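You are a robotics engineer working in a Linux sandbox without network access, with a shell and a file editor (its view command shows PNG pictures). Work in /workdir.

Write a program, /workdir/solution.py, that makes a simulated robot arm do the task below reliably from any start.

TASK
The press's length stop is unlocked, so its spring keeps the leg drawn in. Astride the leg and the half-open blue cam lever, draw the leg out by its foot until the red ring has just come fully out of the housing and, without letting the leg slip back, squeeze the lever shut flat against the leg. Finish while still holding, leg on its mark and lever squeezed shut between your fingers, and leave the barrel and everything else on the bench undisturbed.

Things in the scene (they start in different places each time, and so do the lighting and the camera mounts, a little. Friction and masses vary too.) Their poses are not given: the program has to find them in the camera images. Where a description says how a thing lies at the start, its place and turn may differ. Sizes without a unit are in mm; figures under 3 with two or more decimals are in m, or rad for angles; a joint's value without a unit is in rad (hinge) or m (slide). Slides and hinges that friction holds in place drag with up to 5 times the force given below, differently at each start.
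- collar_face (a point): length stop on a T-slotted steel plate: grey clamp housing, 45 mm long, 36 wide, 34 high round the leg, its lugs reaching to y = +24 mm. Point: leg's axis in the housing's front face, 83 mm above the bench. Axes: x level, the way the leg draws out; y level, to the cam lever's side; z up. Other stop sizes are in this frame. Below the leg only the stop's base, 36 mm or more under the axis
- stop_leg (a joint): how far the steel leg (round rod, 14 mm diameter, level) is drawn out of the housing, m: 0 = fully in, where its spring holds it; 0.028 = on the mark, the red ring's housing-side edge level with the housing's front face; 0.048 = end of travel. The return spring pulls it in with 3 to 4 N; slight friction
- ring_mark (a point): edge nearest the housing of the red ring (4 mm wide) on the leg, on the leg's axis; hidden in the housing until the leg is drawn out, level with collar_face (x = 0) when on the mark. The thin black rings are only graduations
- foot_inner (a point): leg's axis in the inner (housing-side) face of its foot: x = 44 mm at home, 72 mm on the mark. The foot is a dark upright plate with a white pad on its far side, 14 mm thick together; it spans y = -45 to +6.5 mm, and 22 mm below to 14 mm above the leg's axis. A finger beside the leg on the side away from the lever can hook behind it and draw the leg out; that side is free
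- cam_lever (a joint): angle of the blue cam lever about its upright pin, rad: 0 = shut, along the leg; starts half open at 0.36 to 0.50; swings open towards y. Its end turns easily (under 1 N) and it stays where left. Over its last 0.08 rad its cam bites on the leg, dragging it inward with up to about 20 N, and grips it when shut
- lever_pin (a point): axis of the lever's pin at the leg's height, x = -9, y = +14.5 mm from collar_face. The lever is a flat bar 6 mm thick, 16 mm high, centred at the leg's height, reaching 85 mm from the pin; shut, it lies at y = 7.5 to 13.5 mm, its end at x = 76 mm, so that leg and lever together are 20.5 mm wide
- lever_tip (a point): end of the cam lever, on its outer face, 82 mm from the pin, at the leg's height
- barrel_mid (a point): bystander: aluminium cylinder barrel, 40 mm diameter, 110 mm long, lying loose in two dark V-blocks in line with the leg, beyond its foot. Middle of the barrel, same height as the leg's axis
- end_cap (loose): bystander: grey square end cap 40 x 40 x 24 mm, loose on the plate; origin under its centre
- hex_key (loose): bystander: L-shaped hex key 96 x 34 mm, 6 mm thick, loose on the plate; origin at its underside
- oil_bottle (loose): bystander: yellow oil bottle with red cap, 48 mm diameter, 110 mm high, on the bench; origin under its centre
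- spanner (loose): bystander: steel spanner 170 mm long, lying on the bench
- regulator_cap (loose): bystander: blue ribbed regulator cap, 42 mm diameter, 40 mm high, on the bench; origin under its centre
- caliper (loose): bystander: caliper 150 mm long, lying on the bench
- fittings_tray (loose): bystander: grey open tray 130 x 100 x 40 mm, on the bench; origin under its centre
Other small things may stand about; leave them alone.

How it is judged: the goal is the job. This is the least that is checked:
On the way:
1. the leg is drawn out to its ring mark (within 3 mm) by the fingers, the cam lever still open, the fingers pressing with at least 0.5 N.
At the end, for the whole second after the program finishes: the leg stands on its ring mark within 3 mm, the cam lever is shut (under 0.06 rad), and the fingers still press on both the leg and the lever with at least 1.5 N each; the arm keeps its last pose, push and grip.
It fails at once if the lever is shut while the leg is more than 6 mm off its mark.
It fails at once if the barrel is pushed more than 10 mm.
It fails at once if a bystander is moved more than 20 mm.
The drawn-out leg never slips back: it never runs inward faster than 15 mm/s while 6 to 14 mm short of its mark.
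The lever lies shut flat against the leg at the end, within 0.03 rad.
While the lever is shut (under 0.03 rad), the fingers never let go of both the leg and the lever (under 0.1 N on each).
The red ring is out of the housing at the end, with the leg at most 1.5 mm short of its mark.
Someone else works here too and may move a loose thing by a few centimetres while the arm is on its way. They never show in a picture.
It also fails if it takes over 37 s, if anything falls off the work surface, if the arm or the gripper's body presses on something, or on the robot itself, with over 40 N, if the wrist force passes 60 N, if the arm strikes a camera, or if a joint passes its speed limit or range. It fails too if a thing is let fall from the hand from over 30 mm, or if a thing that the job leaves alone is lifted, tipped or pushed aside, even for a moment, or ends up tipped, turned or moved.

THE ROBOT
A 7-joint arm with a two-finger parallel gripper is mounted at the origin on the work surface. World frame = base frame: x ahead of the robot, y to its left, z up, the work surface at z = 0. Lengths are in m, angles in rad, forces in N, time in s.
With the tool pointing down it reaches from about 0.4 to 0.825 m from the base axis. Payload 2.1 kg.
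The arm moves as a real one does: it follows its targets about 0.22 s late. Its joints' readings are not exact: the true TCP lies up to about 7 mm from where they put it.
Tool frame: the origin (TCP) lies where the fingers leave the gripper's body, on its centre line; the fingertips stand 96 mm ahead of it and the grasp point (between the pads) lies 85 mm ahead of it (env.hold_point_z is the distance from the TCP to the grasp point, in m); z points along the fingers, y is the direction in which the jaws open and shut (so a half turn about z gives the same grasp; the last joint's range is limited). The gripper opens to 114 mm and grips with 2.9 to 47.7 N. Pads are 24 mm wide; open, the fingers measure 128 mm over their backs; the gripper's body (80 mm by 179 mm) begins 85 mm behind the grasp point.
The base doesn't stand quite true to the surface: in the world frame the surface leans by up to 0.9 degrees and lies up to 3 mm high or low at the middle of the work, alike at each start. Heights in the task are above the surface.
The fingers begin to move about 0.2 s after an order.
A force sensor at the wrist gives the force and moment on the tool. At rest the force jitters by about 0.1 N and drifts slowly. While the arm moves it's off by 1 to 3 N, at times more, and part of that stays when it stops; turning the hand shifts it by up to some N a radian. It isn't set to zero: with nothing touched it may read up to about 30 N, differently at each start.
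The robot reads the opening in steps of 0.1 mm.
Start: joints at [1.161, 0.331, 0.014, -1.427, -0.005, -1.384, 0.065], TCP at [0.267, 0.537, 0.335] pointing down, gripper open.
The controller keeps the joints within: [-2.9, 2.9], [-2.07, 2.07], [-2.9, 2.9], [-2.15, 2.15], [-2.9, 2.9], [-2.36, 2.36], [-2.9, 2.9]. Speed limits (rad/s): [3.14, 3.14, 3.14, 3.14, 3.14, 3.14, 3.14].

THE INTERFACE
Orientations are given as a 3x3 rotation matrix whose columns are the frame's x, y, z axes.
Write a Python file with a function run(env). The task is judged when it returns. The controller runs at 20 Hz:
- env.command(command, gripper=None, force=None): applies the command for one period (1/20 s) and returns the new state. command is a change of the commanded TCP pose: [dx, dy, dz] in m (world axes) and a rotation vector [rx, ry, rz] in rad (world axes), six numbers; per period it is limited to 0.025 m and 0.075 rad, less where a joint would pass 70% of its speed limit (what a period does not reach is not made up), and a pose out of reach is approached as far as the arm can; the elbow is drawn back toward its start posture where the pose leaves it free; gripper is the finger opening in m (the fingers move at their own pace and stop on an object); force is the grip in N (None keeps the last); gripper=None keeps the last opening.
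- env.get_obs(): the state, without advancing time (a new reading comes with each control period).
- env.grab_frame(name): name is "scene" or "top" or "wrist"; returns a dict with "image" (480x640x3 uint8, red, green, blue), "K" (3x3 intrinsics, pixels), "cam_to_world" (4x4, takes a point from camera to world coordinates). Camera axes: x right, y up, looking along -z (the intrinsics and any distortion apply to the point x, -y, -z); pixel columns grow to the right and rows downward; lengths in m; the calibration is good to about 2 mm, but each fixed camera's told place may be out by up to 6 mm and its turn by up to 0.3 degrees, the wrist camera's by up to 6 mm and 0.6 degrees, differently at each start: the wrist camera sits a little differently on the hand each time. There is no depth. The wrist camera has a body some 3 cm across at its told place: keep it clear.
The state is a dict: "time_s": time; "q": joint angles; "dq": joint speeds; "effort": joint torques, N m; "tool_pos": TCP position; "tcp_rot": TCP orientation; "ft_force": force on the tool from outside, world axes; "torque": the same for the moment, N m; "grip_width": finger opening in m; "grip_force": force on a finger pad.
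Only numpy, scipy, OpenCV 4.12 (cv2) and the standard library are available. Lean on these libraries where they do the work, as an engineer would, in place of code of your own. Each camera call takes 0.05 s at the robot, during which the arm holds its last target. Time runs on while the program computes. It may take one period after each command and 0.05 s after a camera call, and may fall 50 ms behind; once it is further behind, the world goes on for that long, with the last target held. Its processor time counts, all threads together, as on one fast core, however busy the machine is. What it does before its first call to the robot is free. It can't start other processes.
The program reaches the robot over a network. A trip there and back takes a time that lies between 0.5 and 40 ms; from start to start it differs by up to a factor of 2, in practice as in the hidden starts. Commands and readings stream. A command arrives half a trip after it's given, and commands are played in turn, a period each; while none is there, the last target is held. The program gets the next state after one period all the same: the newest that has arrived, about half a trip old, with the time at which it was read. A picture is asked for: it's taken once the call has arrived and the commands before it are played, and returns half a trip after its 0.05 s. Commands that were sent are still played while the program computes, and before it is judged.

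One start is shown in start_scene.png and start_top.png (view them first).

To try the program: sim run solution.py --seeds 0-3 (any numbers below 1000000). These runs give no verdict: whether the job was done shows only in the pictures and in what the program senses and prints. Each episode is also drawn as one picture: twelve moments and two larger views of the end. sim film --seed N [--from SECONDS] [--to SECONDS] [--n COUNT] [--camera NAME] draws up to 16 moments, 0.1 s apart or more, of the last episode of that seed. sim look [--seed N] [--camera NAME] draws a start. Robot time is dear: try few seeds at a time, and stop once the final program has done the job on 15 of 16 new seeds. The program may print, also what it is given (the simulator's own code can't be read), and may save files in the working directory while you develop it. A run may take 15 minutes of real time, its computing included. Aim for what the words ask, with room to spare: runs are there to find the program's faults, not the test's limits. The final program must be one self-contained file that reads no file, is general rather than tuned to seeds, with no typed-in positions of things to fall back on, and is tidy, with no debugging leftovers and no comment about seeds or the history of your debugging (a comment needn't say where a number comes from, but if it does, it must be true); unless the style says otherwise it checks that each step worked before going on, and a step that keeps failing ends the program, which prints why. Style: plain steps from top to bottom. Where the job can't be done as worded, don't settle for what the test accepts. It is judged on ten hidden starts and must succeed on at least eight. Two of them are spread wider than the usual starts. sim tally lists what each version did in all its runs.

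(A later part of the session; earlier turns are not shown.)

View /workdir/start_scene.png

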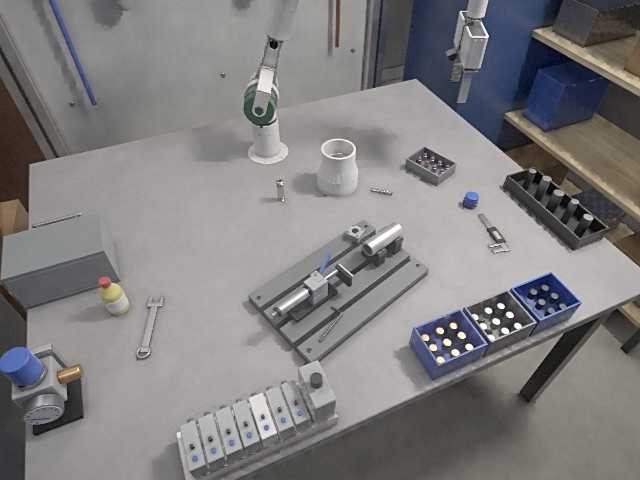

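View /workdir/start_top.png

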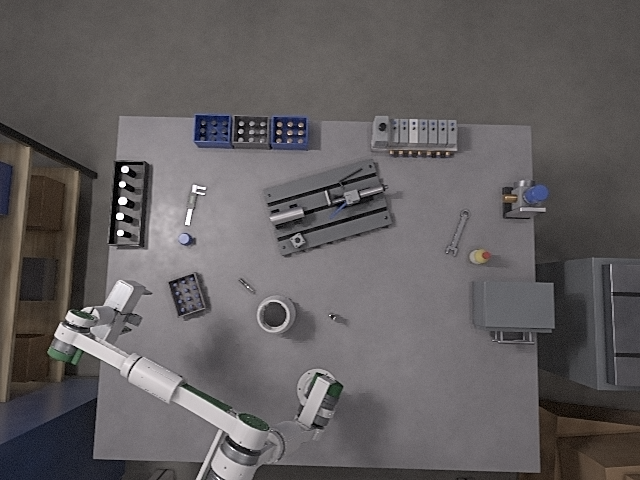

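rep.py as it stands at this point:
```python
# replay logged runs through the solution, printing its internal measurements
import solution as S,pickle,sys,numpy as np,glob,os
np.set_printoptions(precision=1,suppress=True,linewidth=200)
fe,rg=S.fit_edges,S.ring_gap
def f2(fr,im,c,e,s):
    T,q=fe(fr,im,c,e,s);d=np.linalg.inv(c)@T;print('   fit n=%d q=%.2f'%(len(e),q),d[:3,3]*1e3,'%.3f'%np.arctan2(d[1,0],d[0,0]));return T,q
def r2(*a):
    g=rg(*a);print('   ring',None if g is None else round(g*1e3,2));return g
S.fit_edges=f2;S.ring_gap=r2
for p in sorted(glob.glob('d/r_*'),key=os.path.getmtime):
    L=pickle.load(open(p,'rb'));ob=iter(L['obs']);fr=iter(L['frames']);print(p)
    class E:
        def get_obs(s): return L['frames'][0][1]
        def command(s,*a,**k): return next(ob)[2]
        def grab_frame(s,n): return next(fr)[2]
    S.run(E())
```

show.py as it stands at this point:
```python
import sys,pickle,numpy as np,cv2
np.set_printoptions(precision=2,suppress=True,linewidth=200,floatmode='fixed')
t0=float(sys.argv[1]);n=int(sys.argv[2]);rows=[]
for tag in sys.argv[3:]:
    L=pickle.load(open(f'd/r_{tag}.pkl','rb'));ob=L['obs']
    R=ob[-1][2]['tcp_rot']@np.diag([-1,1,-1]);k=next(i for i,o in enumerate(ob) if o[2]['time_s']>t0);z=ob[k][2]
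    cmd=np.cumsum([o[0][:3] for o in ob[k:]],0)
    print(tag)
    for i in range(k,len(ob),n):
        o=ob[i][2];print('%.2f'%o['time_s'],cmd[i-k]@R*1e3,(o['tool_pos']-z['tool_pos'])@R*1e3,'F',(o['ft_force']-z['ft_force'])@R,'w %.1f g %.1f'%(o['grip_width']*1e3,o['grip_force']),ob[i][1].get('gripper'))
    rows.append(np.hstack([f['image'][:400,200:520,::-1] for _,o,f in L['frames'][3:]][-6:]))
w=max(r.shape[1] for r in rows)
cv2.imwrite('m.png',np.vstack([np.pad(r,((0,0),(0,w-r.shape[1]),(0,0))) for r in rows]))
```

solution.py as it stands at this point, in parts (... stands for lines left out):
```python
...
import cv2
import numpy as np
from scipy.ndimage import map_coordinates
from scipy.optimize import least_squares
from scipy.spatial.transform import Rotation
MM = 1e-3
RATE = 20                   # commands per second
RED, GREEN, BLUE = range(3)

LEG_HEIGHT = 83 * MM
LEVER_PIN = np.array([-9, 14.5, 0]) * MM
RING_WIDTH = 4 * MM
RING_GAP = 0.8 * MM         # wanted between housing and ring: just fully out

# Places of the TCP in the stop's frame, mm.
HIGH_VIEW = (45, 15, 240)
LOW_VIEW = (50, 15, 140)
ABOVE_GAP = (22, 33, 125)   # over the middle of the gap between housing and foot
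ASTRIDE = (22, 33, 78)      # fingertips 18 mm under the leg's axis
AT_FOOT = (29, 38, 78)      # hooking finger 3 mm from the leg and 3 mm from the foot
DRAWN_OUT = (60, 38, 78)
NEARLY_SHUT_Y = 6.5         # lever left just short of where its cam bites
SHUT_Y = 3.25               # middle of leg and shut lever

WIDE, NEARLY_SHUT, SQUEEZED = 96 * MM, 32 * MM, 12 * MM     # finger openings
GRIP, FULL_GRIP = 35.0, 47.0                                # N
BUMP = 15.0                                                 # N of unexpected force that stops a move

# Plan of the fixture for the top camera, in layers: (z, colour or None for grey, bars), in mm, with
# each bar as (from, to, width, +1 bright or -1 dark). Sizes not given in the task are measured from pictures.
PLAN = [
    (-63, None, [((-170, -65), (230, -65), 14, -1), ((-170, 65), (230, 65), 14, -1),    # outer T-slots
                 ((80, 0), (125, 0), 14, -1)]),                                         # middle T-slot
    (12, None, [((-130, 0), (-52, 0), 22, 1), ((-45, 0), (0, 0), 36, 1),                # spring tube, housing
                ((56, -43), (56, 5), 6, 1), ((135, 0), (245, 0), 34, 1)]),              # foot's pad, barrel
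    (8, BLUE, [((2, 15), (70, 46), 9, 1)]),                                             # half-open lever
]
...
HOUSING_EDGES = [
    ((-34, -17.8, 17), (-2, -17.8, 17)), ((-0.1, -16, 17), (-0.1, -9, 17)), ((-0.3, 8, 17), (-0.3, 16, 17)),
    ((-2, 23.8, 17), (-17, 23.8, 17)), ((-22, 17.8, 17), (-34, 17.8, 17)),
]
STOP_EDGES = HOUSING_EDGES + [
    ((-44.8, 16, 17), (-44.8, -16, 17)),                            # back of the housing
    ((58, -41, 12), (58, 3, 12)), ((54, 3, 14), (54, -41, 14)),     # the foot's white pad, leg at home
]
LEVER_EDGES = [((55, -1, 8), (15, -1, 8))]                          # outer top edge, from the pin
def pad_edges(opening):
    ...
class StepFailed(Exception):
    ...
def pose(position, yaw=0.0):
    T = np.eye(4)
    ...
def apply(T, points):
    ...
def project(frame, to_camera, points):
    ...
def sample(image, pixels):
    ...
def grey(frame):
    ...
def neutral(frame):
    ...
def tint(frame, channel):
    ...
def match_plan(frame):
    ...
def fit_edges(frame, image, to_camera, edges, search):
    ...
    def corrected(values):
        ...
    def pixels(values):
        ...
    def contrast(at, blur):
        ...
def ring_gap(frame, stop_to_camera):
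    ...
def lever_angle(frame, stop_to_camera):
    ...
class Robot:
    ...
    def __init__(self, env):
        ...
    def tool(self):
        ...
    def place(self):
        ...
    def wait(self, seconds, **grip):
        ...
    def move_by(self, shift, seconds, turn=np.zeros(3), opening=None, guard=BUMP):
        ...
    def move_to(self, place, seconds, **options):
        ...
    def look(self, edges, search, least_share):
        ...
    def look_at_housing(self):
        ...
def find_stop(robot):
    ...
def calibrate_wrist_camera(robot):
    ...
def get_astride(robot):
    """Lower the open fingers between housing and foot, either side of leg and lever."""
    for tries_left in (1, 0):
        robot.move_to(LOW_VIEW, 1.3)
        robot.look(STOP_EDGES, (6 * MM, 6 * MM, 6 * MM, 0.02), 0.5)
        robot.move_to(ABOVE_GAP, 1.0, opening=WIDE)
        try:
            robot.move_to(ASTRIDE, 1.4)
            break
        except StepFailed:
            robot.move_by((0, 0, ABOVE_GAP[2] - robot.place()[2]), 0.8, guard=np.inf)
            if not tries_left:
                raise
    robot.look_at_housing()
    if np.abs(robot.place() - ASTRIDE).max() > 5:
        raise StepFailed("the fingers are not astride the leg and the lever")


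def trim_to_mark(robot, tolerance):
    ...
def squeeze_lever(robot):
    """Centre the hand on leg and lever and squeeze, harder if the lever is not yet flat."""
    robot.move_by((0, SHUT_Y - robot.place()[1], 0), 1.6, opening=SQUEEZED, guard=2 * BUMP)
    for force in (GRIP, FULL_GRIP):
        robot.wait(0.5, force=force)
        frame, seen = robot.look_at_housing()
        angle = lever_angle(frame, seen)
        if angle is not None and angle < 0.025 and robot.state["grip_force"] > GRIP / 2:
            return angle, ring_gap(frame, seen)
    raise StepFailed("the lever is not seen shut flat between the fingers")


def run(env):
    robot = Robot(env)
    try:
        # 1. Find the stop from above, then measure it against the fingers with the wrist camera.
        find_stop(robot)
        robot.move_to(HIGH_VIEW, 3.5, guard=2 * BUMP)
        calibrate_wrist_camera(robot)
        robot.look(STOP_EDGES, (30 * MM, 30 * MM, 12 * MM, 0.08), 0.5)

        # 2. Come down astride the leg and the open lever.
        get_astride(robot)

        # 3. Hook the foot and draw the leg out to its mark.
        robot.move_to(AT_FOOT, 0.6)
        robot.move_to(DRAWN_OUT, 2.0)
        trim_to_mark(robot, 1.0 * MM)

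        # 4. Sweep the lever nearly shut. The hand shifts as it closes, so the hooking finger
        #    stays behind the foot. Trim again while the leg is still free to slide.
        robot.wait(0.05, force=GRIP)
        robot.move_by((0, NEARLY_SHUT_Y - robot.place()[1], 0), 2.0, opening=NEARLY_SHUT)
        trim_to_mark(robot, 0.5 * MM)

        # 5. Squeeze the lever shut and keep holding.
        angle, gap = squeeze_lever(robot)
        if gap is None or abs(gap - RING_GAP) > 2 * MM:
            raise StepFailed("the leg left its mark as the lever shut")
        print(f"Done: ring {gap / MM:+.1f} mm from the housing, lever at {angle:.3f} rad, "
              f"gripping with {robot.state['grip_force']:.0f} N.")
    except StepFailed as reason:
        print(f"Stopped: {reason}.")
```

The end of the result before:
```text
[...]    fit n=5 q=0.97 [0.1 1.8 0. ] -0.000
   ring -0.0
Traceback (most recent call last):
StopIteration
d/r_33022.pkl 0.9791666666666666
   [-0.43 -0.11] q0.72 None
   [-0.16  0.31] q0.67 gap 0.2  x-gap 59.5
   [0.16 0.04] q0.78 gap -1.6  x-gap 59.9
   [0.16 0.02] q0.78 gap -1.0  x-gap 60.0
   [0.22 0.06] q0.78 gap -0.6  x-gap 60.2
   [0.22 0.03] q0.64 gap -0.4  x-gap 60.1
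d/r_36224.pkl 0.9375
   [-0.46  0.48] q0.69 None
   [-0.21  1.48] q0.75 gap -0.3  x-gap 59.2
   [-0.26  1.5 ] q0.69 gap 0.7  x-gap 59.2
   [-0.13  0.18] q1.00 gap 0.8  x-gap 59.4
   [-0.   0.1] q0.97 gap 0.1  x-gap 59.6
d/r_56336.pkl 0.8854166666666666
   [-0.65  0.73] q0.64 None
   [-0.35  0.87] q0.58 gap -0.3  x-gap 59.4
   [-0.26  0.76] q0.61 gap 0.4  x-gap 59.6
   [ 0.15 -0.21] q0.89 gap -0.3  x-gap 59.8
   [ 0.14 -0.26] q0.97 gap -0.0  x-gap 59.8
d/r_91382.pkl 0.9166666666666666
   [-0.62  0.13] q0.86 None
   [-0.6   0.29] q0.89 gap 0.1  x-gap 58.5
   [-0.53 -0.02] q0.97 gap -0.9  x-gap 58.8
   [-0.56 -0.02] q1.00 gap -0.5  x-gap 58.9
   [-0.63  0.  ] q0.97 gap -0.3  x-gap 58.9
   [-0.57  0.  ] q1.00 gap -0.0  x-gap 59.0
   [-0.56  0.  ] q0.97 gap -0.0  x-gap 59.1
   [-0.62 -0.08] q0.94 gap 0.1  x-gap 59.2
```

```bash
cd /workdir; python3 - <<'E'
s=open('solution.py').read()
def R(a,b):
    global s
    assert s.count(a)==1,a
    s=s.replace(a,b)
a=s.index('AT_FOOT = ');b=s.index('# Plan of the fixture')
s=s[:a]+'''DRAWN_OUT = (60.5, 33, 78)  # hooking finger's side against the foot, leg on its mark
SHUT_Y = 3.25               # middle of leg and shut lever

# Finger openings; all but the first are with the hand centred on SHUT_Y.
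WIDE = 96 * MM
NEARLY_SHUT = 41 * MM       # lever at about 0.13 rad, short of where its cam bites
EASED = 48 * MM             # finger clear of the lever again
SQUEEZED = 14 * MM

GRIPS = (14.0, 25.0, 40.0)  # N, tried in turn; more than is needed forces the lever past flat
BUMP, LIGHT_BUMP = 25.0, 12.0   # N of unexpected wrist force that stops a move

'''+s[b:]
R("RING_GAP = 0.8 * MM ","RING_GAP = 1.0 * MM ")
R("robot.move_to(ASTRIDE, 1.4)","robot.move_to(ASTRIDE, 1.4, guard=LIGHT_BUMP)")
R("3.5, guard=2 * BUMP)","3.5)")
R('''    robot.move_by((0, SHUT_Y - robot.place()[1], 0), 1.6, opening=SQUEEZED, guard=2 * BUMP)
    for force in (GRIP, FULL_GRIP):''','''    robot.move_by((0, SHUT_Y - robot.place()[1], 0), 2.0, opening=SQUEEZED)
    for force in GRIPS:''')
R('angle < 0.025 and robot.state["grip_force"] > GRIP / 2','angle < 0.015 and robot.state["grip_force"] > force / 2')
R('''        robot.move_to(AT_FOOT, 0.6)
        robot.move_to(DRAWN_OUT, 2.0)''','''        robot.move_to(DRAWN_OUT, 2.5)''')
a=s.index('        # 4. Sweep');b=s.index('        # 5. Squeeze')
s=s[:a]+'''        # 4. Sweep the lever nearly shut. The hand shifts as it closes, so the hooking finger
        #    stays behind the foot. The lever drags the hand a little: ease off it and trim again.
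        robot.wait(0.05, force=GRIPS[0])
        robot.move_by((0, SHUT_Y - robot.place()[1], 0), 3.0, opening=NEARLY_SHUT)
        robot.move_by((0, 0, 0), 0.3, opening=EASED)
        trim_to_mark(robot, 0.5 * MM)

'''+s[b:]
R("if gap is None or abs(gap - RING_GAP) > 2 * MM:","if gap is None or not -1 * MM < gap < 2.5 * MM:")
open('solution.py','w').write(s)
E
rm d/r_*; cat solution.py wrap.txt > dev.py; sim run dev.py --seeds 5,7,9 ; python3 rep.py;  python3 show.py 10.2 4 $(ls -tr d/r_* | grep -o '[0-9]*')
```

View /workdir/m.png

```text
seed 5: ran (27.26 s, 0.81 s of it while the program computed)
  peaks (forces smoothed over 0.04 s; joint_speed as a share of its limit): {'wrist_N': 9.95, 'joint_speed': 0.3}
  printed:
    Stopped: the leg left its mark as the lever shut.
    log 33022
seed 7: ran (25.05 s, 0.78 s of it while the program computed)
  peaks (forces smoothed over 0.04 s; joint_speed as a share of its limit): {'wrist_N': 8.02, 'joint_speed': 0.27}
  printed:
    Done: ring +0.9 mm from the housing, lever at -0.008 rad, gripping with 14 N.
    log 91382
seed 9: ran (27.16 s, 0.75 s of it while the program computed)
  peaks (forces smoothed over 0.04 s; joint_speed as a share of its limit): {'wrist_N': 6.94, 'joint_speed': 0.19}
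  printed:
    Stopped: the leg left its mark as the lever shut.
    log 34217
seed 5 drawn, picture: /workdir/pics/film_13_5.png
seed 7 drawn, picture: /workdir/pics/film_13_7.png
seed 9 drawn, picture: /workdir/pics/film_13_9.png
3 run
d/r_91382.pkl
   fit n=6 q=0.93 [ 1.4 -1.8 -1.4] 0.000
   fit n=8 q=1.00 [ 8.2 -0.3 -4.5] -0.014
   fit n=8 q=0.93 [-1.6  0.4  0.3] -0.006
   fit n=5 q=0.86 [-0.8  0.2  0. ] 0.000
   fit n=5 q=0.83 [0.2 0.  0. ] -0.000
   ring 1.4
   fit n=5 q=1.00 [ 0.  -0.3  0. ] 0.000
   ring -0.1
   fit n=5 q=0.97 [-0. -0. -0.] -0.000
   ring 0.2
   fit n=5 q=1.00 [0. 0. 0.] 0.000
   ring 0.6
   fit n=5 q=0.97 [0. 0. 0.] 0.000
   fit n=1 q=1.00 [ 0.  0. -0.] -0.008
   ring 0.9
Done: ring +0.9 mm from the housing, lever at -0.008 rad, gripping with 14 N.
d/r_33022.pkl
   fit n=6 q=0.86 [5.8 0.7 1.6] 0.000
   fit n=8 q=1.00 [ 2.3  1.8 -4.2] -0.010
   fit n=8 q=0.98 [-1.2  0.2  0.8] -0.003
   fit n=5 q=0.72 [-0.6  0.   0. ] 0.000
   fit n=5 q=0.89 [0.4 0.4 0. ] 0.000
   ring 0.8
   fit n=5 q=0.61 [ 0.3 -0.3  0. ] 0.000
   ring -2.2
   fit n=5 q=0.67 [-0. -0.  0.] -0.000
   ring -1.3
   fit n=5 q=0.69 [ 0.1 -0.   0. ] 0.000
   ring -0.5
   fit n=5 q=0.67 [-0.  0.  0.] 0.000
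   ring 0.4
   fit n=5 q=0.67 [ 0.1  0.  -0. ] -0.000
   ring 0.9
   fit n=5 q=0.69 [-0.2  0.   0. ] 0.000
   fit n=1 q=1.00 [-0.  0.  0.] -0.014
   ring 3.7
Stopped: the leg left its mark as the lever shut.
d/r_34217.pkl
   fit n=6 q=0.78 [ 1.8  2.1 -1.7] 0.000
   fit n=8 q=1.00 [ 3.8  4.5 -7.9] 0.027
   fit n=8 q=0.96 [-0.4  0.8  0.4] -0.000
   fit n=5 q=0.81 [ 0.1 -0.1  0. ] 0.000
   fit n=5 q=0.92 [0.2 0.3 0. ] 0.000
   ring 1.4
   fit n=5 q=0.67 [ 0.2 -0.3 -0. ] 0.000
   ring -0.8
   fit n=5 q=0.61 [-0.  0.  0.] -0.000
   ring -0.6
   fit n=5 q=0.67 [ 0.1 -0.1  0. ] -0.000
   ring -0.3
   fit n=5 q=0.61 [-0.2  0.2  0. ] 0.000
   ring 0.2
   fit n=5 q=0.75 [ 0.1 -0.2  0. ] -0.000
   ring 0.9
   fit n=5 q=0.61 [0.  0.1 0. ] 0.000
   fit n=1 q=0.75 [ 0.  0. -0.] -0.006
   ring 3.1
Stopped: the leg left its mark as the lever shut.
91382
10.25 [0.00 0.00 0.00] [0.00 0.00 0.00] F [0.00 0.00 0.00] w 96.0 g 0.0 None
10.45 [0.00 0.00 0.00] [ 0.02  0.02 -0.40] F [-0.15 -0.09  0.21] w 96.0 g 0.0 None
10.72 [0.18 0.00 0.00] [ 0.01  0.05 -0.73] F [-0.07  0.03  0.20] w 96.0 g 0.0 None
10.92 [1.50 0.02 0.01] [ 0.28  0.09 -0.87] F [-0.00 -0.12  0.09] w 96.0 g 0.0 None
11.12 [3.92 0.04 0.03] [ 1.34  0.40 -0.96] F [ 0.12 -0.05 -0.14] w 96.0 g 0.0 None
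11.32 [7.22 0.08 0.05] [ 2.58  1.02 -1.08] F [-0.48 -0.23  0.15] w 96.0 g 0.0 None
11.52 [11.15  0.12  0.08] [ 5.76  0.23 -0.56] F [-0.32 -0.07 -0.04] w 96.0 g 0.0 None
11.72 [15.49  0.16  0.11] [ 8.75 -0.01 -0.46] F [-1.68  0.99  1.00] w 96.0 g 0.5 None
11.92 [20.00  0.21  0.14] [ 9.43 -0.61 -0.55] F [-3.75  2.76  2.00] w 96.0 g 1.8 None
12.12 [24.46  0.26  0.17] [14.81 -0.74 -0.63] F [-3.93  1.96  0.74] w 96.0 g 2.0 None
12.32 [28.62  0.30  0.20] [21.83 -0.61 -0.59] F [-4.30  0.41 -1.23] w 96.0 g 2.1 None
12.52 [32.26  0.34  0.22] [27.00 -0.53 -0.52] F [-4.62 -0.74 -2.65] w 96.0 g 2.1 None
12.72 [35.15  0.37  0.24] [30.99 -0.46 -0.44] F [-4.23 -2.21 -3.64] w 96.0 g 2.1 None
12.92 [37.05  0.39  0.26] [34.31 -0.26 -0.08] F [-4.29 -2.21 -3.07] w 96.0 g 2.2 None
13.12 [37.74  0.40  0.26] [36.59 -0.09  0.11] F [-4.59 -2.44 -2.86] w 96.0 g 2.2 None
13.32 [37.74  0.40  0.26] [37.40 -0.08  0.09] F [-4.76 -2.86 -3.05] w 96.0 g 2.2 None
13.52 [37.74  0.40  0.26] [37.71 -0.08  0.13] F [-4.72 -2.83 -3.08] w 96.0 g 2.2 None
13.72 [37.74  0.40  0.26] [37.87 -0.05  0.12] F [-4.70 -3.05 -3.31] w 96.0 g 2.2 None
13.98 [37.74  0.19  0.26] [38.11  0.00  0.13] F [-4.63 -3.06 -2.59] w 96.0 g 2.2 0.095613163
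14.18 [37.74 -0.70  0.27] [38.46 -0.04  0.27] F [-4.83 -2.83 -2.73] w 95.8 g 2.2 0.0939403907037037
14.38 [37.75 -2.19  0.27] [39.06 -0.68  0.32] F [-4.67 -3.07 -2.97] w 94.2 g 2.2 0.09114292862962962
14.58 [37.75 -4.17  0.28] [39.43 -1.90  0.37] F [-4.71 -2.91 -2.59] w 91.7 g 2.2 0.087416375
14.78 [37.75 -6.54  0.28] [39.53 -3.70  0.41] F [-4.70 -2.40 -2.32] w 88.0 g 2.2 0.08295632803703704
14.98 [37.76 -9.20  0.29] [39.60 -5.91  0.39] F [-4.87 -2.29 -1.69] w 83.7 g 2.1 0.07795838596296296
15.18 [ 37.76 -12.04   0.30] [39.56 -8.45  0.41] F [-3.72 -1.35 -0.53] w 78.9 g 1.8 0.072618147
15.38 [ 37.77 -14.96   0.30] [ 39.11 -11.21   0.40] F [-3.63  0.05  1.72] w 73.5 g 1.7 0.06713120937037037
15.58 [ 37.78 -17.85   0.31] [ 38.66 -14.03   0.37] F [-3.68  2.04  3.03] w 68.1 g 1.7 0.06169317129629629
15.78 [ 37.78 -20.61   0.32] [ 39.12 -16.84   0.16] F [-3.15  1.60  3.56] w 62.6 g 3.0 0.056499631
15.98 [ 37.79 -23.14   0.33] [ 39.49 -19.50   0.14] F [-2.89  2.65  4.86] w 57.4 g 2.8 0.051746186703703706
16.18 [ 37.79 -25.33   0.33] [ 39.51 -22.00  -0.13] F [-2.81  2.42  4.13] w 52.5 g 2.6 0.04762843662962963
16.38 [ 37.79 -27.08   0.34] [ 39.52 -24.20  -0.27] F [-2.91  2.34  4.05] w 48.3 g 2.5 0.044341979000000004
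16.58 [ 37.80 -28.28   0.34] [ 39.57 -25.93  -0.36] F [-2.65  2.66  3.63] w 44.8 g 2.3 0.04208241203703704
16.78 [ 37.80 -28.83   0.34] [ 38.65 -27.27  -0.51] F [-2.55  2.67  3.18] w 42.4 g 2.2 0.04104533396296296
16.98 [ 37.80 -28.86   0.34] [ 37.66 -27.99  -0.59] F [-3.18  2.98  2.46] w 41.1 g 2.1 0.041
17.18 [ 37.80 -28.86   0.34] [ 37.21 -28.20  -0.68] F [-3.25  3.26  1.85] w 41.0 g 2.0 0.041
17.38 [ 37.80 -28.86   0.34] [ 36.82 -28.41  -0.71] F [-3.53  3.25  0.59] w 41.0 g 1.8 0.041
17.58 [ 37.80 -28.86   0.34] [ 36.66 -28.55  -0.70] F [-3.40  3.37 -0.04] w 41.0 g 1.9 0.0445105
17.78 [ 37.80 -28.86   0.34] [ 36.66 -29.03  -0.54] F [-3.68  3.03 -0.47] w 43.6 g 1.8 0.048
17.98 [ 37.80 -28.86   0.34] [ 36.66 -29.25  -0.45] F [-3.79  3.17 -0.09] w 47.8 g 1.8 0.048
18.18 [ 37.80 -28.86   0.34] [ 36.67 -29.28  -0.47] F [-3.92  3.12  0.02] w 48.0 g 1.8 0.048
18.44 [ 37.84 -28.86   0.34] [ 36.67 -29.31  -0.45] F [-3.87  3.30  0.24] w 48.0 g 1.8 None
18.64 [ 38.44 -28.86   0.34] [ 36.74 -29.29  -0.45] F [-4.27  3.49  0.44] w 48.0 g 2.1 None
18.84 [ 38.73 -28.86   0.34] [ 36.74 -29.31  -0.44] F [-4.39  3.51  0.54] w 48.0 g 2.1 None
19.04 [ 38.73 -28.86   0.34] [ 36.91 -29.27  -0.42] F [-4.66  3.40 -0.06] w 48.0 g 2.2 None
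19.24 [ 38.73 -28.86   0.34] [ 36.95 -29.28  -0.44] F [-4.56  3.45  0.02] w 48.0 g 2.2 None
19.51 [ 38.76 -28.86   0.34] [ 37.04 -29.27  -0.45] F [-4.42  3.44 -0.17] w 48.0 g 2.2 None
19.71 [ 39.20 -28.86   0.34] [ 37.11 -29.27  -0.43] F [-4.58  3.52 -0.08] w 48.0 g 2.2 None
19.91 [ 39.41 -28.86   0.35] [ 37.30 -29.25  -0.42] F [-4.55  3.37 -0.66] w 48.0 g 2.2 None
20.11 [ 39.41 -28.86   0.35] [ 37.43 -29.25  -0.40] F [-4.51  3.29 -0.87] w 48.0 g 2.2 None
20.31 [ 39.41 -28.86   0.35] [ 37.51 -29.24  -0.39] F [-4.45  3.16 -0.93] w 48.0 g 2.2 None
20.57 [ 39.41 -28.86   0.35] [ 37.57 -29.23  -0.42] F [-4.63  3.08 -0.92] w 48.0 g 2.2 0.0479433014375
20.77 [ 39.41 -28.87   0.35] [ 37.60 -29.25  -0.41] F [-4.53  3.24 -0.78] w 47.9 g 2.1 0.0465448046875
20.98 [ 39.41 -28.89   0.35] [ 37.60 -29.69  -0.38] F [-3.88  1.77 -2.67] w 46.9 g 1.9 0.0436160379375
21.18 [ 39.41 -28.93   0.35] [ 37.60 -30.76   0.08] F [-4.50 -1.04 -4.20] w 44.2 g 2.5 0.039565073187499994
21.38 [ 39.41 -28.97   0.35] [ 37.76 -31.74   0.70] F [-4.94 -2.31 -3.15] w 40.3 g 2.7 0.0347999824375
21.57 [ 39.41 -29.01   0.35] [ 37.82 -32.46   1.22] F [-5.13 -2.71 -1.92] w 35.7 g 2.8 0.0297288376875
21.77 [ 39.41 -29.06   0.35] [ 37.84 -32.59   1.45] F [-5.28 -1.96 -1.05] w 30.6 g 3.2 0.0247597109375
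21.98 [ 39.41 -29.10   0.35] [ 37.88 -31.10   1.24] F [-5.41  1.54 -0.37] w 25.7 g 4.8 0.020300674187499996
22.18 [ 39.41 -29.13   0.35] [ 37.95 -29.70   1.05] F [-6.20  4.35  0.39] w 21.1 g 6.7 0.0167597994375
22.38 [ 39.41 -29.14   0.35] [ 37.98 -29.38   1.02] F [-6.37  4.58  0.88] w 19.3 g 14.4 0.014545158687499997
22.57 [ 39.41 -29.15   0.35] [ 37.98 -29.37   1.01] F [-6.44  4.54  0.80] w 19.3 g 14.4 0.013999999999999999
22.77 [ 39.41 -29.15   0.35] [ 37.99 -29.37   1.03] F [-6.34  4.42  0.77] w 19.3 g 14.4 0.013999999999999999
22.98 [ 39.41 -29.15   0.35] [ 37.96 -29.37   1.03] F [-6.48  4.53  0.75] w 19.3 g 14.4 0.013999999999999999
23.18 [ 39.41 -29.15   0.35] [ 37.99 -29.38   1.03] F [-6.40  4.43  0.76] w 19.3 g 14.4 None
23.38 [ 39.41 -29.15   0.35] [ 37.97 -29.37   1.01] F [-6.40  4.56  0.70] w 19.3 g 14.4 None
23.57 [ 39.41 -29.15   0.35] [ 37.97 -29.37   0.99] F [-6.50  4.53  0.81] w 19.3 g 14.4 None
33022
10.24 [0.00 0.00 0.00] [0.00 0.00 0.00] F [0.00 0.00 0.00] w 96.0 g 0.0 None
10.44 [0.00 0.00 0.00] [ 0.01 -0.01 -0.44] F [ 0.16 -0.05  0.16] w 96.0 g 0.0 None
10.71 [ 0.04 -0.00  0.00] [ 0.01 -0.02 -0.56] F [ 0.14 -0.02  0.19] w 96.0 g 0.0 None
10.91 [ 1.04 -0.02  0.01] [ 0.04  0.03 -0.64] F [0.04 0.08 0.10] w 96.0 g 0.0 None
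11.11 [ 3.17 -0.06  0.03] [ 0.30  0.22 -1.09] F [ 0.22 -0.14  0.18] w 96.0 g 0.0 None
11.31 [ 6.22 -0.11  0.05] [ 1.37  0.69 -1.76] F [ 0.28  0.05 -0.11] w 96.0 g 0.0 None
11.51 [ 9.95 -0.17  0.09] [ 5.24  0.17 -1.04] F [0.06 0.10 0.01] w 96.0 g 0.0 None
11.71 [14.14 -0.25  0.12] [ 8.77 -0.02 -0.72] F [-1.51  0.22  1.28] w 96.0 g 0.9 None
11.91 [18.55 -0.32  0.16] [ 9.39 -0.74 -0.82] F [-3.12  2.78  1.52] w 96.0 g 1.5 None
12.11 [22.97 -0.40  0.20] [14.63 -0.91 -0.86] F [-3.64  1.15  0.57] w 96.0 g 2.0 None
12.31 [27.16 -0.48  0.24] [20.58 -0.81 -0.81] F [-3.90  1.64 -0.75] w 96.0 g 2.0 None
12.51 [30.89 -0.54  0.27] [25.81 -0.76 -0.73] F [-4.18  0.77 -1.94] w 96.0 g 2.1 None
12.71 [33.93 -0.59  0.29] [29.79 -0.72 -0.65] F [-4.25  0.46 -2.94] w 96.0 g 2.1 None
12.91 [36.07 -0.63  0.31] [33.03 -0.71 -0.57] F [-4.19 -0.24 -3.75] w 96.0 g 2.1 None
13.11 [37.06 -0.65  0.32] [35.34 -0.70 -0.50] F [-4.21 -0.44 -4.34] w 96.0 g 2.2 None
13.31 [37.11 -0.65  0.32] [36.55 -0.68 -0.47] F [-4.40 -0.96 -4.89] w 96.0 g 2.2 None
13.51 [37.11 -0.65  0.32] [37.22 -0.62 -0.32] F [-4.54 -1.08 -4.41] w 96.0 g 2.2 None
13.71 [37.11 -0.65  0.32] [37.52 -0.58 -0.30] F [-4.41 -1.54 -4.77] w 96.0 g 2.2 None
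13.97 [37.11 -0.75  0.32] [37.79 -0.56 -0.27] F [-4.24 -1.71 -3.59] w 96.0 g 2.1 0.09583270162962963
14.18 [37.10 -1.48  0.32] [37.80 -0.65 -0.26] F [-3.80 -1.16 -3.13] w 95.9 g 1.9 0.094471664
14.38 [37.09 -2.83  0.33] [37.77 -1.15 -0.03] F [-3.41 -0.99 -3.55] w 94.7 g 1.7 0.09193703703703704
14.57 [37.07 -4.72  0.33] [37.56 -2.32  0.13] F [-3.36 -0.09 -2.32] w 92.5 g 1.7 0.08842441896296296
14.78 [37.04 -7.02  0.34] [37.53 -4.04  0.11] F [-3.74  1.33 -0.36] w 89.2 g 1.8 0.084129408
14.97 [37.02 -9.64  0.35] [37.51 -6.19  0.07] F [-4.01  2.26  1.90] w 85.0 g 1.9 0.07924760237037037
15.18 [ 36.99 -12.47   0.36] [37.57 -8.61  0.05] F [-4.34  3.23  2.92] w 80.1 g 2.2 0.0739746002962963
15.38 [ 36.96 -15.40   0.37] [ 37.56 -11.27   0.08] F [-4.19  3.27  2.76] w 74.9 g 2.2 0.068506
15.57 [ 36.93 -18.33   0.37] [ 37.52 -14.10  -0.02] F [-4.22  3.42  2.42] w 69.6 g 2.1 0.0630373997037037
15.78 [ 36.90 -21.16   0.38] [ 37.53 -16.96  -0.03] F [-4.29  3.13  2.27] w 64.0 g 2.1 0.05776439762962963
15.97 [ 36.88 -23.78   0.39] [ 38.57 -19.55  -0.10] F [-3.88  2.73  1.87] w 58.8 g 2.9 0.052882592000000006
16.18 [ 36.85 -26.08   0.40] [ 39.90 -22.02  -0.13] F [-2.44  3.23  2.01] w 53.8 g 2.9 0.04858758103703704
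16.38 [ 36.83 -27.96   0.40] [ 39.87 -24.22  -0.13] F [-1.43  3.00  1.74] w 49.4 g 2.5 0.045074962962962956
16.57 [ 36.82 -29.32   0.41] [ 37.93 -26.50  -0.36] F [-1.53  3.89  1.36] w 45.7 g 2.4 0.042540336000000005
16.77 [ 36.81 -30.05   0.41] [ 36.17 -28.47  -0.63] F [-3.12  4.72  1.40] w 42.9 g 2.1 0.041179298370370376
16.98 [ 36.81 -30.15   0.41] [ 35.36 -29.59  -0.76] F [-3.15  4.20  1.47] w 41.4 g 2.3 0.041
17.18 [ 36.81 -30.15   0.41] [ 35.41 -29.80  -0.75] F [-3.25  4.53  1.91] w 41.0 g 2.5 0.041
17.38 [ 36.81 -30.15   0.41] [ 35.45 -29.84  -0.77] F [-3.46  4.97  3.06] w 41.0 g 2.6 0.041
17.57 [ 36.81 -30.15   0.41] [ 35.45 -29.96  -0.84] F [-3.64  5.07  3.13] w 41.0 g 2.6 0.04283037037037037
17.77 [ 36.81 -30.15   0.41] [ 35.37 -30.47  -0.95] F [-2.88  3.58  0.01] w 42.0 g 1.7 0.048
17.98 [ 36.81 -30.15   0.41] [ 33.88 -31.18  -0.99] F [-4.54  3.91  1.07] w 47.4 g 2.2 0.048
18.18 [ 36.81 -30.15   0.41] [ 34.49 -31.13  -1.02] F [-4.31  3.74  1.47] w 48.0 g 2.1 0.048
18.38 [ 36.81 -30.15   0.41] [ 34.68 -31.11  -1.06] F [-4.26  4.02  2.25] w 48.0 g 2.2 0.048
18.64 [ 38.17 -30.16   0.42] [ 34.74 -31.25  -1.11] F [-4.30  3.85  2.12] w 48.0 g 2.2 None
18.84 [ 39.53 -30.17   0.43] [ 34.95 -31.19  -1.12] F [-4.36  3.78  2.17] w 48.0 g 2.2 None
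19.04 [ 39.53 -30.17   0.43] [ 35.43 -31.17  -1.07] F [-4.30  3.59  0.79] w 48.0 g 2.2 None
19.24 [ 39.53 -30.17   0.43] [ 35.67 -31.16  -1.08] F [-4.22  3.73  1.16] w 48.0 g 2.2 None
19.44 [ 39.53 -30.17   0.43] [ 35.84 -31.17  -1.11] F [-4.37  4.00  1.90] w 48.0 g 2.2 None
19.71 [ 40.51 -30.18   0.44] [ 35.92 -31.30  -1.15] F [-4.22  3.55  1.50] w 48.0 g 2.1 None
19.91 [ 41.49 -30.19   0.45] [ 36.26 -31.25  -1.10] F [-4.34  3.36  0.25] w 48.0 g 2.2 None
20.11 [ 41.49 -30.19   0.45] [ 36.64 -31.24  -1.05] F [-4.51  3.36 -0.77] w 48.0 g 2.1 None
20.31 [ 41.49 -30.19   0.45] [ 36.71 -31.25  -1.07] F [-4.35  3.49 -0.50] w 48.0 g 2.2 None
20.51 [ 41.49 -30.19   0.45] [ 36.83 -31.29  -1.08] F [-4.38  3.61 -0.10] w 48.0 g 2.2 None
20.77 [ 42.12 -30.20   0.45] [ 36.97 -31.28  -1.09] F [-4.50  3.65  0.35] w 48.0 g 2.2 None
20.98 [ 42.76 -30.21   0.46] [ 37.37 -31.25  -1.06] F [-4.50  3.45 -0.62] w 48.0 g 2.2 None
21.18 [ 42.76 -30.21   0.46] [ 37.60 -31.25  -1.02] F [-4.48  3.20 -0.97] w 48.0 g 2.2 None
21.38 [ 42.76 -30.21   0.46] [ 37.71 -31.25  -1.02] F [-4.31  3.31 -0.75] w 48.0 g 2.2 None
21.57 [ 42.76 -30.21   0.46] [ 37.79 -31.27  -1.04] F [-4.44  3.51 -0.35] w 48.0 g 2.2 None
21.84 [ 43.02 -30.21   0.46] [ 37.87 -31.27  -1.05] F [-4.37  3.64 -0.05] w 48.0 g 2.2 None
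22.04 [ 43.27 -30.21   0.46] [ 38.12 -31.26  -1.05] F [-4.48  3.45 -0.33] w 48.0 g 2.2 None
22.24 [ 43.27 -30.21   0.46] [ 38.27 -31.26  -1.04] F [-4.37  3.46 -0.52] w 48.0 g 2.2 None
22.44 [ 43.27 -30.21   0.46] [ 38.33 -31.28  -1.04] F [-4.38  3.60 -0.04] w 48.0 g 2.2 None
22.64 [ 43.27 -30.21   0.46] [ 38.42 -31.26  -1.07] F [-4.45  3.88  0.22] w 48.0 g 2.2 None
22.91 [ 43.27 -30.18   0.46] [ 38.51 -31.32  -1.04] F [-4.34  3.95  0.59] w 48.0 g 2.2 0.047053832
23.11 [ 43.27 -30.11   0.46] [ 38.50 -31.56  -1.06] F [-4.00  2.87 -0.40] w 47.2 g 2.1 0.044469376
23.31 [ 43.27 -30.00   0.46] [ 38.90 -32.37  -0.97] F [-3.54  0.98 -4.48] w 45.1 g 2.8 0.040660704
23.51 [ 43.28 -29.87   0.46] [ 39.72 -33.32  -0.33] F [-4.99 -1.93 -3.20] w 41.5 g 2.8 0.036035887999999995
23.71 [ 43.28 -29.73   0.46] [ 40.04 -34.21   0.19] F [-5.16 -2.44 -2.32] w 37.0 g 2.9 0.031003
23.91 [ 43.28 -29.58   0.46] [ 40.21 -34.14   0.31] F [-5.54 -1.52 -0.49] w 32.0 g 3.7 0.025970112
24.11 [ 43.28 -29.45   0.46] [ 40.40 -32.54   0.07] F [-6.79  2.00  0.60] w 27.1 g 5.5 0.021345296000000003
24.31 [ 43.28 -29.35   0.46] [ 40.55 -31.00  -0.10] F [-7.14  5.00  1.77] w 22.4 g 7.2 0.017536623999999994
24.51 [ 43.28 -29.27   0.46] [ 40.74 -30.52  -0.18] F [-7.47  5.20  1.21] w 19.3 g 14.5 0.014952168000000002
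24.71 [ 43.28 -29.24   0.46] [ 40.74 -30.53  -0.17] F [-7.68  5.06  1.28] w 19.3 g 14.5 0.013999999999999999
24.91 [ 43.28 -29.24   0.46] [ 40.75 -30.53  -0.18] F [-7.99  4.83  1.16] w 19.3 g 14.5 0.013999999999999999
25.11 [ 43.28 -29.24   0.46] [ 40.77 -30.51  -0.17] F [-8.02  4.83  1.31] w 19.3 g 14.5 0.013999999999999999
25.31 [ 43.28 -29.24   0.46] [ 40.74 -30.53  -0.17] F [-7.96  4.80  0.99] w 19.3 g 14.5 0.013999999999999999
25.51 [ 43.28 -29.24   0.46] [ 40.72 -30.53  -0.18] F [-7.86  4.72  1.07] w 19.3 g 14.5 None
25.71 [ 43.28 -29.24   0.46] [ 40.74 -30.56  -0.16] F [-7.83  4.74  1.02] w 19.3 g 14.5 None
34217
10.23 [0.00 0.00 0.00] [0.00 0.00 0.00] F [0.00 0.00 0.00] w 96.0 g 0.0 None
10.43 [0.00 0.00 0.00] [ 0.00  0.00 -0.43] F [-0.13 -0.08 -0.01] w 96.0 g 0.0 None
10.69 [ 0.18 -0.00  0.00] [ 0.01  0.06 -0.86] F [-0.26  0.09 -0.09] w 96.0 g 0.0 None
10.89 [ 1.54 -0.00  0.01] [ 0.32  0.08 -1.13] F [-0.07 -0.14  0.12] w 96.0 g 0.0 None
11.09 [ 4.03 -0.01  0.04] [ 1.52  0.12 -1.46] F [0.06 0.05 0.20] w 96.0 g 0.0 None
11.29 [ 7.41 -0.02  0.07] [ 2.84  0.16 -1.31] F [-0.29  0.03  0.15] w 96.0 g 0.0 None
11.49 [11.45 -0.03  0.10] [ 6.42  0.01 -0.60] F [-0.44  0.02  0.29] w 96.0 g 0.0 None
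11.69 [15.90 -0.04  0.14] [ 9.75  0.03 -0.36] F [-1.38 -0.06 -0.51] w 96.0 g 0.6 None
11.89 [20.53 -0.05  0.19] [10.27  0.10 -0.19] F [-2.62 -0.46 -1.48] w 96.0 g 1.1 None
12.09 [25.11 -0.07  0.23] [14.24  0.21 -0.18] F [-3.89 -0.08 -1.95] w 96.0 g 2.0 None
12.29 [29.38 -0.08  0.27] [22.53  0.11 -0.05] F [-4.26 -0.45 -1.48] w 96.0 g 2.1 None
12.49 [33.12 -0.09  0.30] [28.21  0.12 -0.00] F [-4.33  0.02 -1.05] w 96.0 g 2.1 None
12.69 [36.09 -0.09  0.33] [32.53  0.11  0.05] F [-4.40  0.01 -0.60] w 96.0 g 2.2 None
12.89 [38.04 -0.10  0.35] [35.59  0.12  0.08] F [-4.65  0.53 -0.23] w 96.0 g 2.2 None
13.09 [38.75 -0.10  0.35] [37.58  0.14  0.08] F [-4.52  0.75 -0.00] w 96.0 g 2.2 None
13.29 [38.75 -0.10  0.35] [38.43  0.12  0.09] F [-4.68  1.15  0.49] w 96.0 g 2.2 None
13.49 [38.75 -0.10  0.35] [38.72  0.09  0.11] F [-4.80  1.59  0.81] w 96.0 g 2.2 None
13.69 [38.75 -0.10  0.35] [38.98  0.08  0.08] F [-4.75  1.85  1.08] w 96.0 g 2.2 None
13.96 [38.75 -0.32  0.35] [39.25  0.08  0.07] F [-4.82  2.25  1.49] w 96.0 g 2.2 0.095613163
14.16 [38.75 -1.21  0.36] [39.50 -0.05  0.05] F [-4.74  1.94  1.55] w 95.8 g 2.2 0.0939403907037037
14.36 [38.74 -2.72  0.36] [39.77 -0.60  0.02] F [-4.40 -0.79 -0.22] w 94.2 g 2.1 0.09114292862962962
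14.56 [38.74 -4.72  0.36] [39.75 -1.95  0.12] F [-3.84 -0.84 -1.91] w 91.7 g 1.9 0.087416375
14.76 [38.74 -7.12  0.37] [39.56 -3.92  0.15] F [-3.55  1.37  0.01] w 88.0 g 1.7 0.08295632803703704
14.96 [38.74 -9.80  0.37] [38.90 -6.22  0.11] F [-3.37  2.91  1.46] w 83.7 g 1.7 0.07795838596296296
15.16 [ 38.74 -12.67   0.38] [38.74 -9.15 -0.06] F [-3.59  2.62  0.87] w 78.7 g 1.7 0.072618147
15.36 [ 38.74 -15.62   0.39] [ 38.75 -12.11  -0.16] F [-3.40  3.22  0.64] w 73.5 g 1.7 0.06713120937037037
15.56 [ 38.74 -18.55   0.39] [ 38.81 -15.06  -0.23] F [-3.15  3.42  0.89] w 68.1 g 2.6 0.06169317129629629
15.76 [ 38.74 -21.34   0.40] [ 39.92 -17.83  -0.21] F [-2.42  4.35  1.57] w 62.6 g 2.7 0.056499631
15.96 [ 38.73 -23.89   0.40] [ 39.91 -20.56  -0.26] F [-2.09  4.25  0.94] w 57.3 g 2.5 0.051746186703703706
16.16 [ 38.73 -26.11   0.41] [ 39.58 -23.25  -0.33] F [-2.18  4.63  0.60] w 52.5 g 2.2 0.04762843662962963
16.36 [ 38.73 -27.87   0.41] [ 38.55 -25.60  -0.30] F [-2.30  4.26 -0.15] w 48.3 g 2.1 0.044341979000000004
16.56 [ 38.73 -29.09   0.41] [ 37.17 -27.65  -0.22] F [-3.58  3.33 -1.54] w 44.8 g 1.9 0.04208241203703704
16.76 [ 38.73 -29.64   0.42] [ 37.17 -28.85  -0.18] F [-4.36  3.33 -2.06] w 42.4 g 2.3 0.04104533396296296
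16.96 [ 38.73 -29.67   0.42] [ 37.17 -29.46  -0.20] F [-4.32  3.01 -2.26] w 41.1 g 2.4 0.041
17.16 [ 38.73 -29.67   0.42] [ 37.16 -29.55  -0.20] F [-4.41  3.05 -2.14] w 41.0 g 2.4 0.041
17.36 [ 38.73 -29.67   0.42] [ 37.16 -29.57  -0.18] F [-4.42  3.21 -2.02] w 41.0 g 2.4 0.041
17.56 [ 38.73 -29.67   0.42] [ 37.17 -29.57  -0.21] F [-4.43  3.11 -1.71] w 41.0 g 2.4 0.0445105
17.76 [ 38.73 -29.67   0.42] [ 37.15 -29.63  -0.04] F [-4.39  3.51 -0.33] w 43.6 g 2.1 0.048
17.96 [ 38.73 -29.67   0.42] [ 37.15 -29.83   0.07] F [-4.22  3.66  0.00] w 47.8 g 2.0 0.048
18.16 [ 38.73 -29.67   0.42] [ 37.15 -29.86   0.09] F [-4.17  3.81  0.09] w 48.0 g 2.0 0.048
18.42 [ 38.80 -29.67   0.42] [ 37.15 -29.84   0.08] F [-4.15  3.74  0.34] w 48.0 g 2.0 None
18.62 [ 39.78 -29.67   0.42] [ 37.18 -29.85   0.09] F [-4.24  3.89  0.41] w 48.0 g 2.1 None
18.82 [ 40.26 -29.67   0.42] [ 37.21 -29.86   0.10] F [-4.33  4.09  0.49] w 48.0 g 2.1 None
19.02 [ 40.26 -29.67   0.42] [ 37.27 -29.84   0.07] F [-4.44  4.11  0.57] w 48.0 g 2.2 None
19.22 [ 40.26 -29.67   0.42] [ 37.37 -29.87   0.08] F [-4.43  3.92  0.63] w 48.0 g 2.2 None
19.48 [ 40.32 -29.67   0.42] [ 37.42 -29.84   0.07] F [-4.49  4.02  0.76] w 48.0 g 2.2 None
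19.68 [ 41.19 -29.67   0.42] [ 37.51 -29.85   0.08] F [-4.50  4.03  0.74] w 48.0 g 2.2 None
19.88 [ 41.62 -29.67   0.42] [ 37.65 -29.84   0.07] F [-4.56  4.21  0.97] w 48.0 g 2.2 None
20.08 [ 41.62 -29.67   0.42] [ 37.68 -29.83   0.08] F [-4.42  4.23  0.95] w 48.0 g 2.2 None
20.28 [ 41.62 -29.67   0.42] [ 37.75 -29.85   0.07] F [-4.41  4.20  0.99] w 48.0 g 2.2 None
20.54 [ 41.67 -29.67   0.42] [ 37.83 -29.87   0.08] F [-4.50  4.26  1.18] w 48.0 g 2.2 None
20.74 [ 42.38 -29.67   0.43] [ 37.87 -29.86   0.06] F [-4.43  4.34  1.21] w 48.0 g 2.2 None
20.94 [ 42.73 -29.67   0.43] [ 37.92 -29.86   0.08] F [-4.52  4.28  1.34] w 48.0 g 2.2 None
21.14 [ 42.73 -29.67   0.43] [ 38.12 -29.86   0.09] F [-4.47  4.33  1.17] w 48.0 g 2.2 None
21.34 [ 42.73 -29.67   0.43] [ 38.17 -29.85   0.08] F [-4.56  4.38  1.40] w 48.0 g 2.2 None
21.61 [ 42.75 -29.67   0.43] [ 38.15 -29.84   0.09] F [-4.47  4.28  1.23] w 48.0 g 2.2 None
21.81 [ 43.19 -29.67   0.43] [ 38.30 -29.98   0.07] F [-4.36  3.79  0.89] w 48.0 g 2.2 None
22.01 [ 43.41 -29.67   0.43] [ 38.72 -29.98   0.06] F [-4.32  3.73  0.82] w 48.0 g 2.2 None
22.21 [ 43.41 -29.67   0.43] [ 38.93 -29.96   0.06] F [-4.46  3.86  0.86] w 48.0 g 2.2 None
22.41 [ 43.41 -29.67   0.43] [ 38.99 -29.96   0.04] F [-4.23  3.81  0.79] w 48.0 g 2.2 None
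22.68 [ 43.41 -29.67   0.43] [ 38.96 -29.99   0.09] F [-4.40  3.73  0.80] w 48.0 g 2.2 0.0479433014375
22.88 [ 43.41 -29.67   0.43] [ 39.00 -30.00   0.07] F [-4.50  3.68  0.81] w 47.9 g 2.2 0.0465448046875
23.07 [ 43.41 -29.66   0.43] [ 39.15 -30.42   0.07] F [-4.51  1.97 -1.06] w 46.9 g 2.2 0.0436160379375
23.27 [ 43.41 -29.64   0.43] [ 39.81 -31.41   0.08] F [-5.21 -0.92 -3.38] w 44.2 g 2.5 0.039565073187499994
23.48 [ 43.41 -29.63   0.43] [ 40.70 -32.89   0.05] F [-5.06 -1.33 -4.42] w 40.3 g 2.6 0.0347999824375
23.68 [ 43.41 -29.61   0.43] [ 40.89 -34.18   0.66] F [-4.81 -2.89 -3.53] w 35.7 g 2.7 0.0297288376875
23.88 [ 43.41 -29.60   0.43] [ 41.00 -33.00   0.73] F [-5.43 -0.66 -2.10] w 30.6 g 4.2 0.0247597109375
24.07 [ 43.41 -29.58   0.43] [ 41.09 -31.18   0.70] F [-5.77 -0.04 -2.49] w 25.7 g 4.7 0.020300674187499996
24.27 [ 43.41 -29.57   0.43] [ 41.09 -29.76   0.53] F [-5.21  3.25 -1.76] w 21.1 g 6.4 0.0167597994375
24.48 [ 43.41 -29.57   0.43] [ 41.11 -29.88   0.52] F [-5.56  2.35 -2.60] w 19.4 g 14.2 0.014545158687499997
24.68 [ 43.41 -29.56   0.43] [ 41.12 -29.86   0.55] F [-5.59  2.35 -2.56] w 19.4 g 14.2 0.013999999999999999
24.88 [ 43.41 -29.56   0.43] [ 41.10 -29.85   0.52] F [-5.56  2.37 -2.67] w 19.4 g 14.2 0.013999999999999999
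25.07 [ 43.41 -29.56   0.43] [ 41.12 -29.86   0.52] F [-5.62  2.39 -2.62] w 19.4 g 14.2 0.013999999999999999
25.27 [ 43.41 -29.56   0.43] [ 41.08 -29.87   0.55] F [-5.69  2.38 -2.53] w 19.4 g 14.2 None
25.48 [ 43.41 -29.56   0.43] [ 41.10 -29.87   0.56] F [-5.64  2.30 -2.61] w 19.4 g 14.2 None
25.68 [ 43.41 -29.56   0.43] [ 41.07 -29.87   0.53] F [-5.65  2.26 -2.56] w 19.4 g 14.2 None
```

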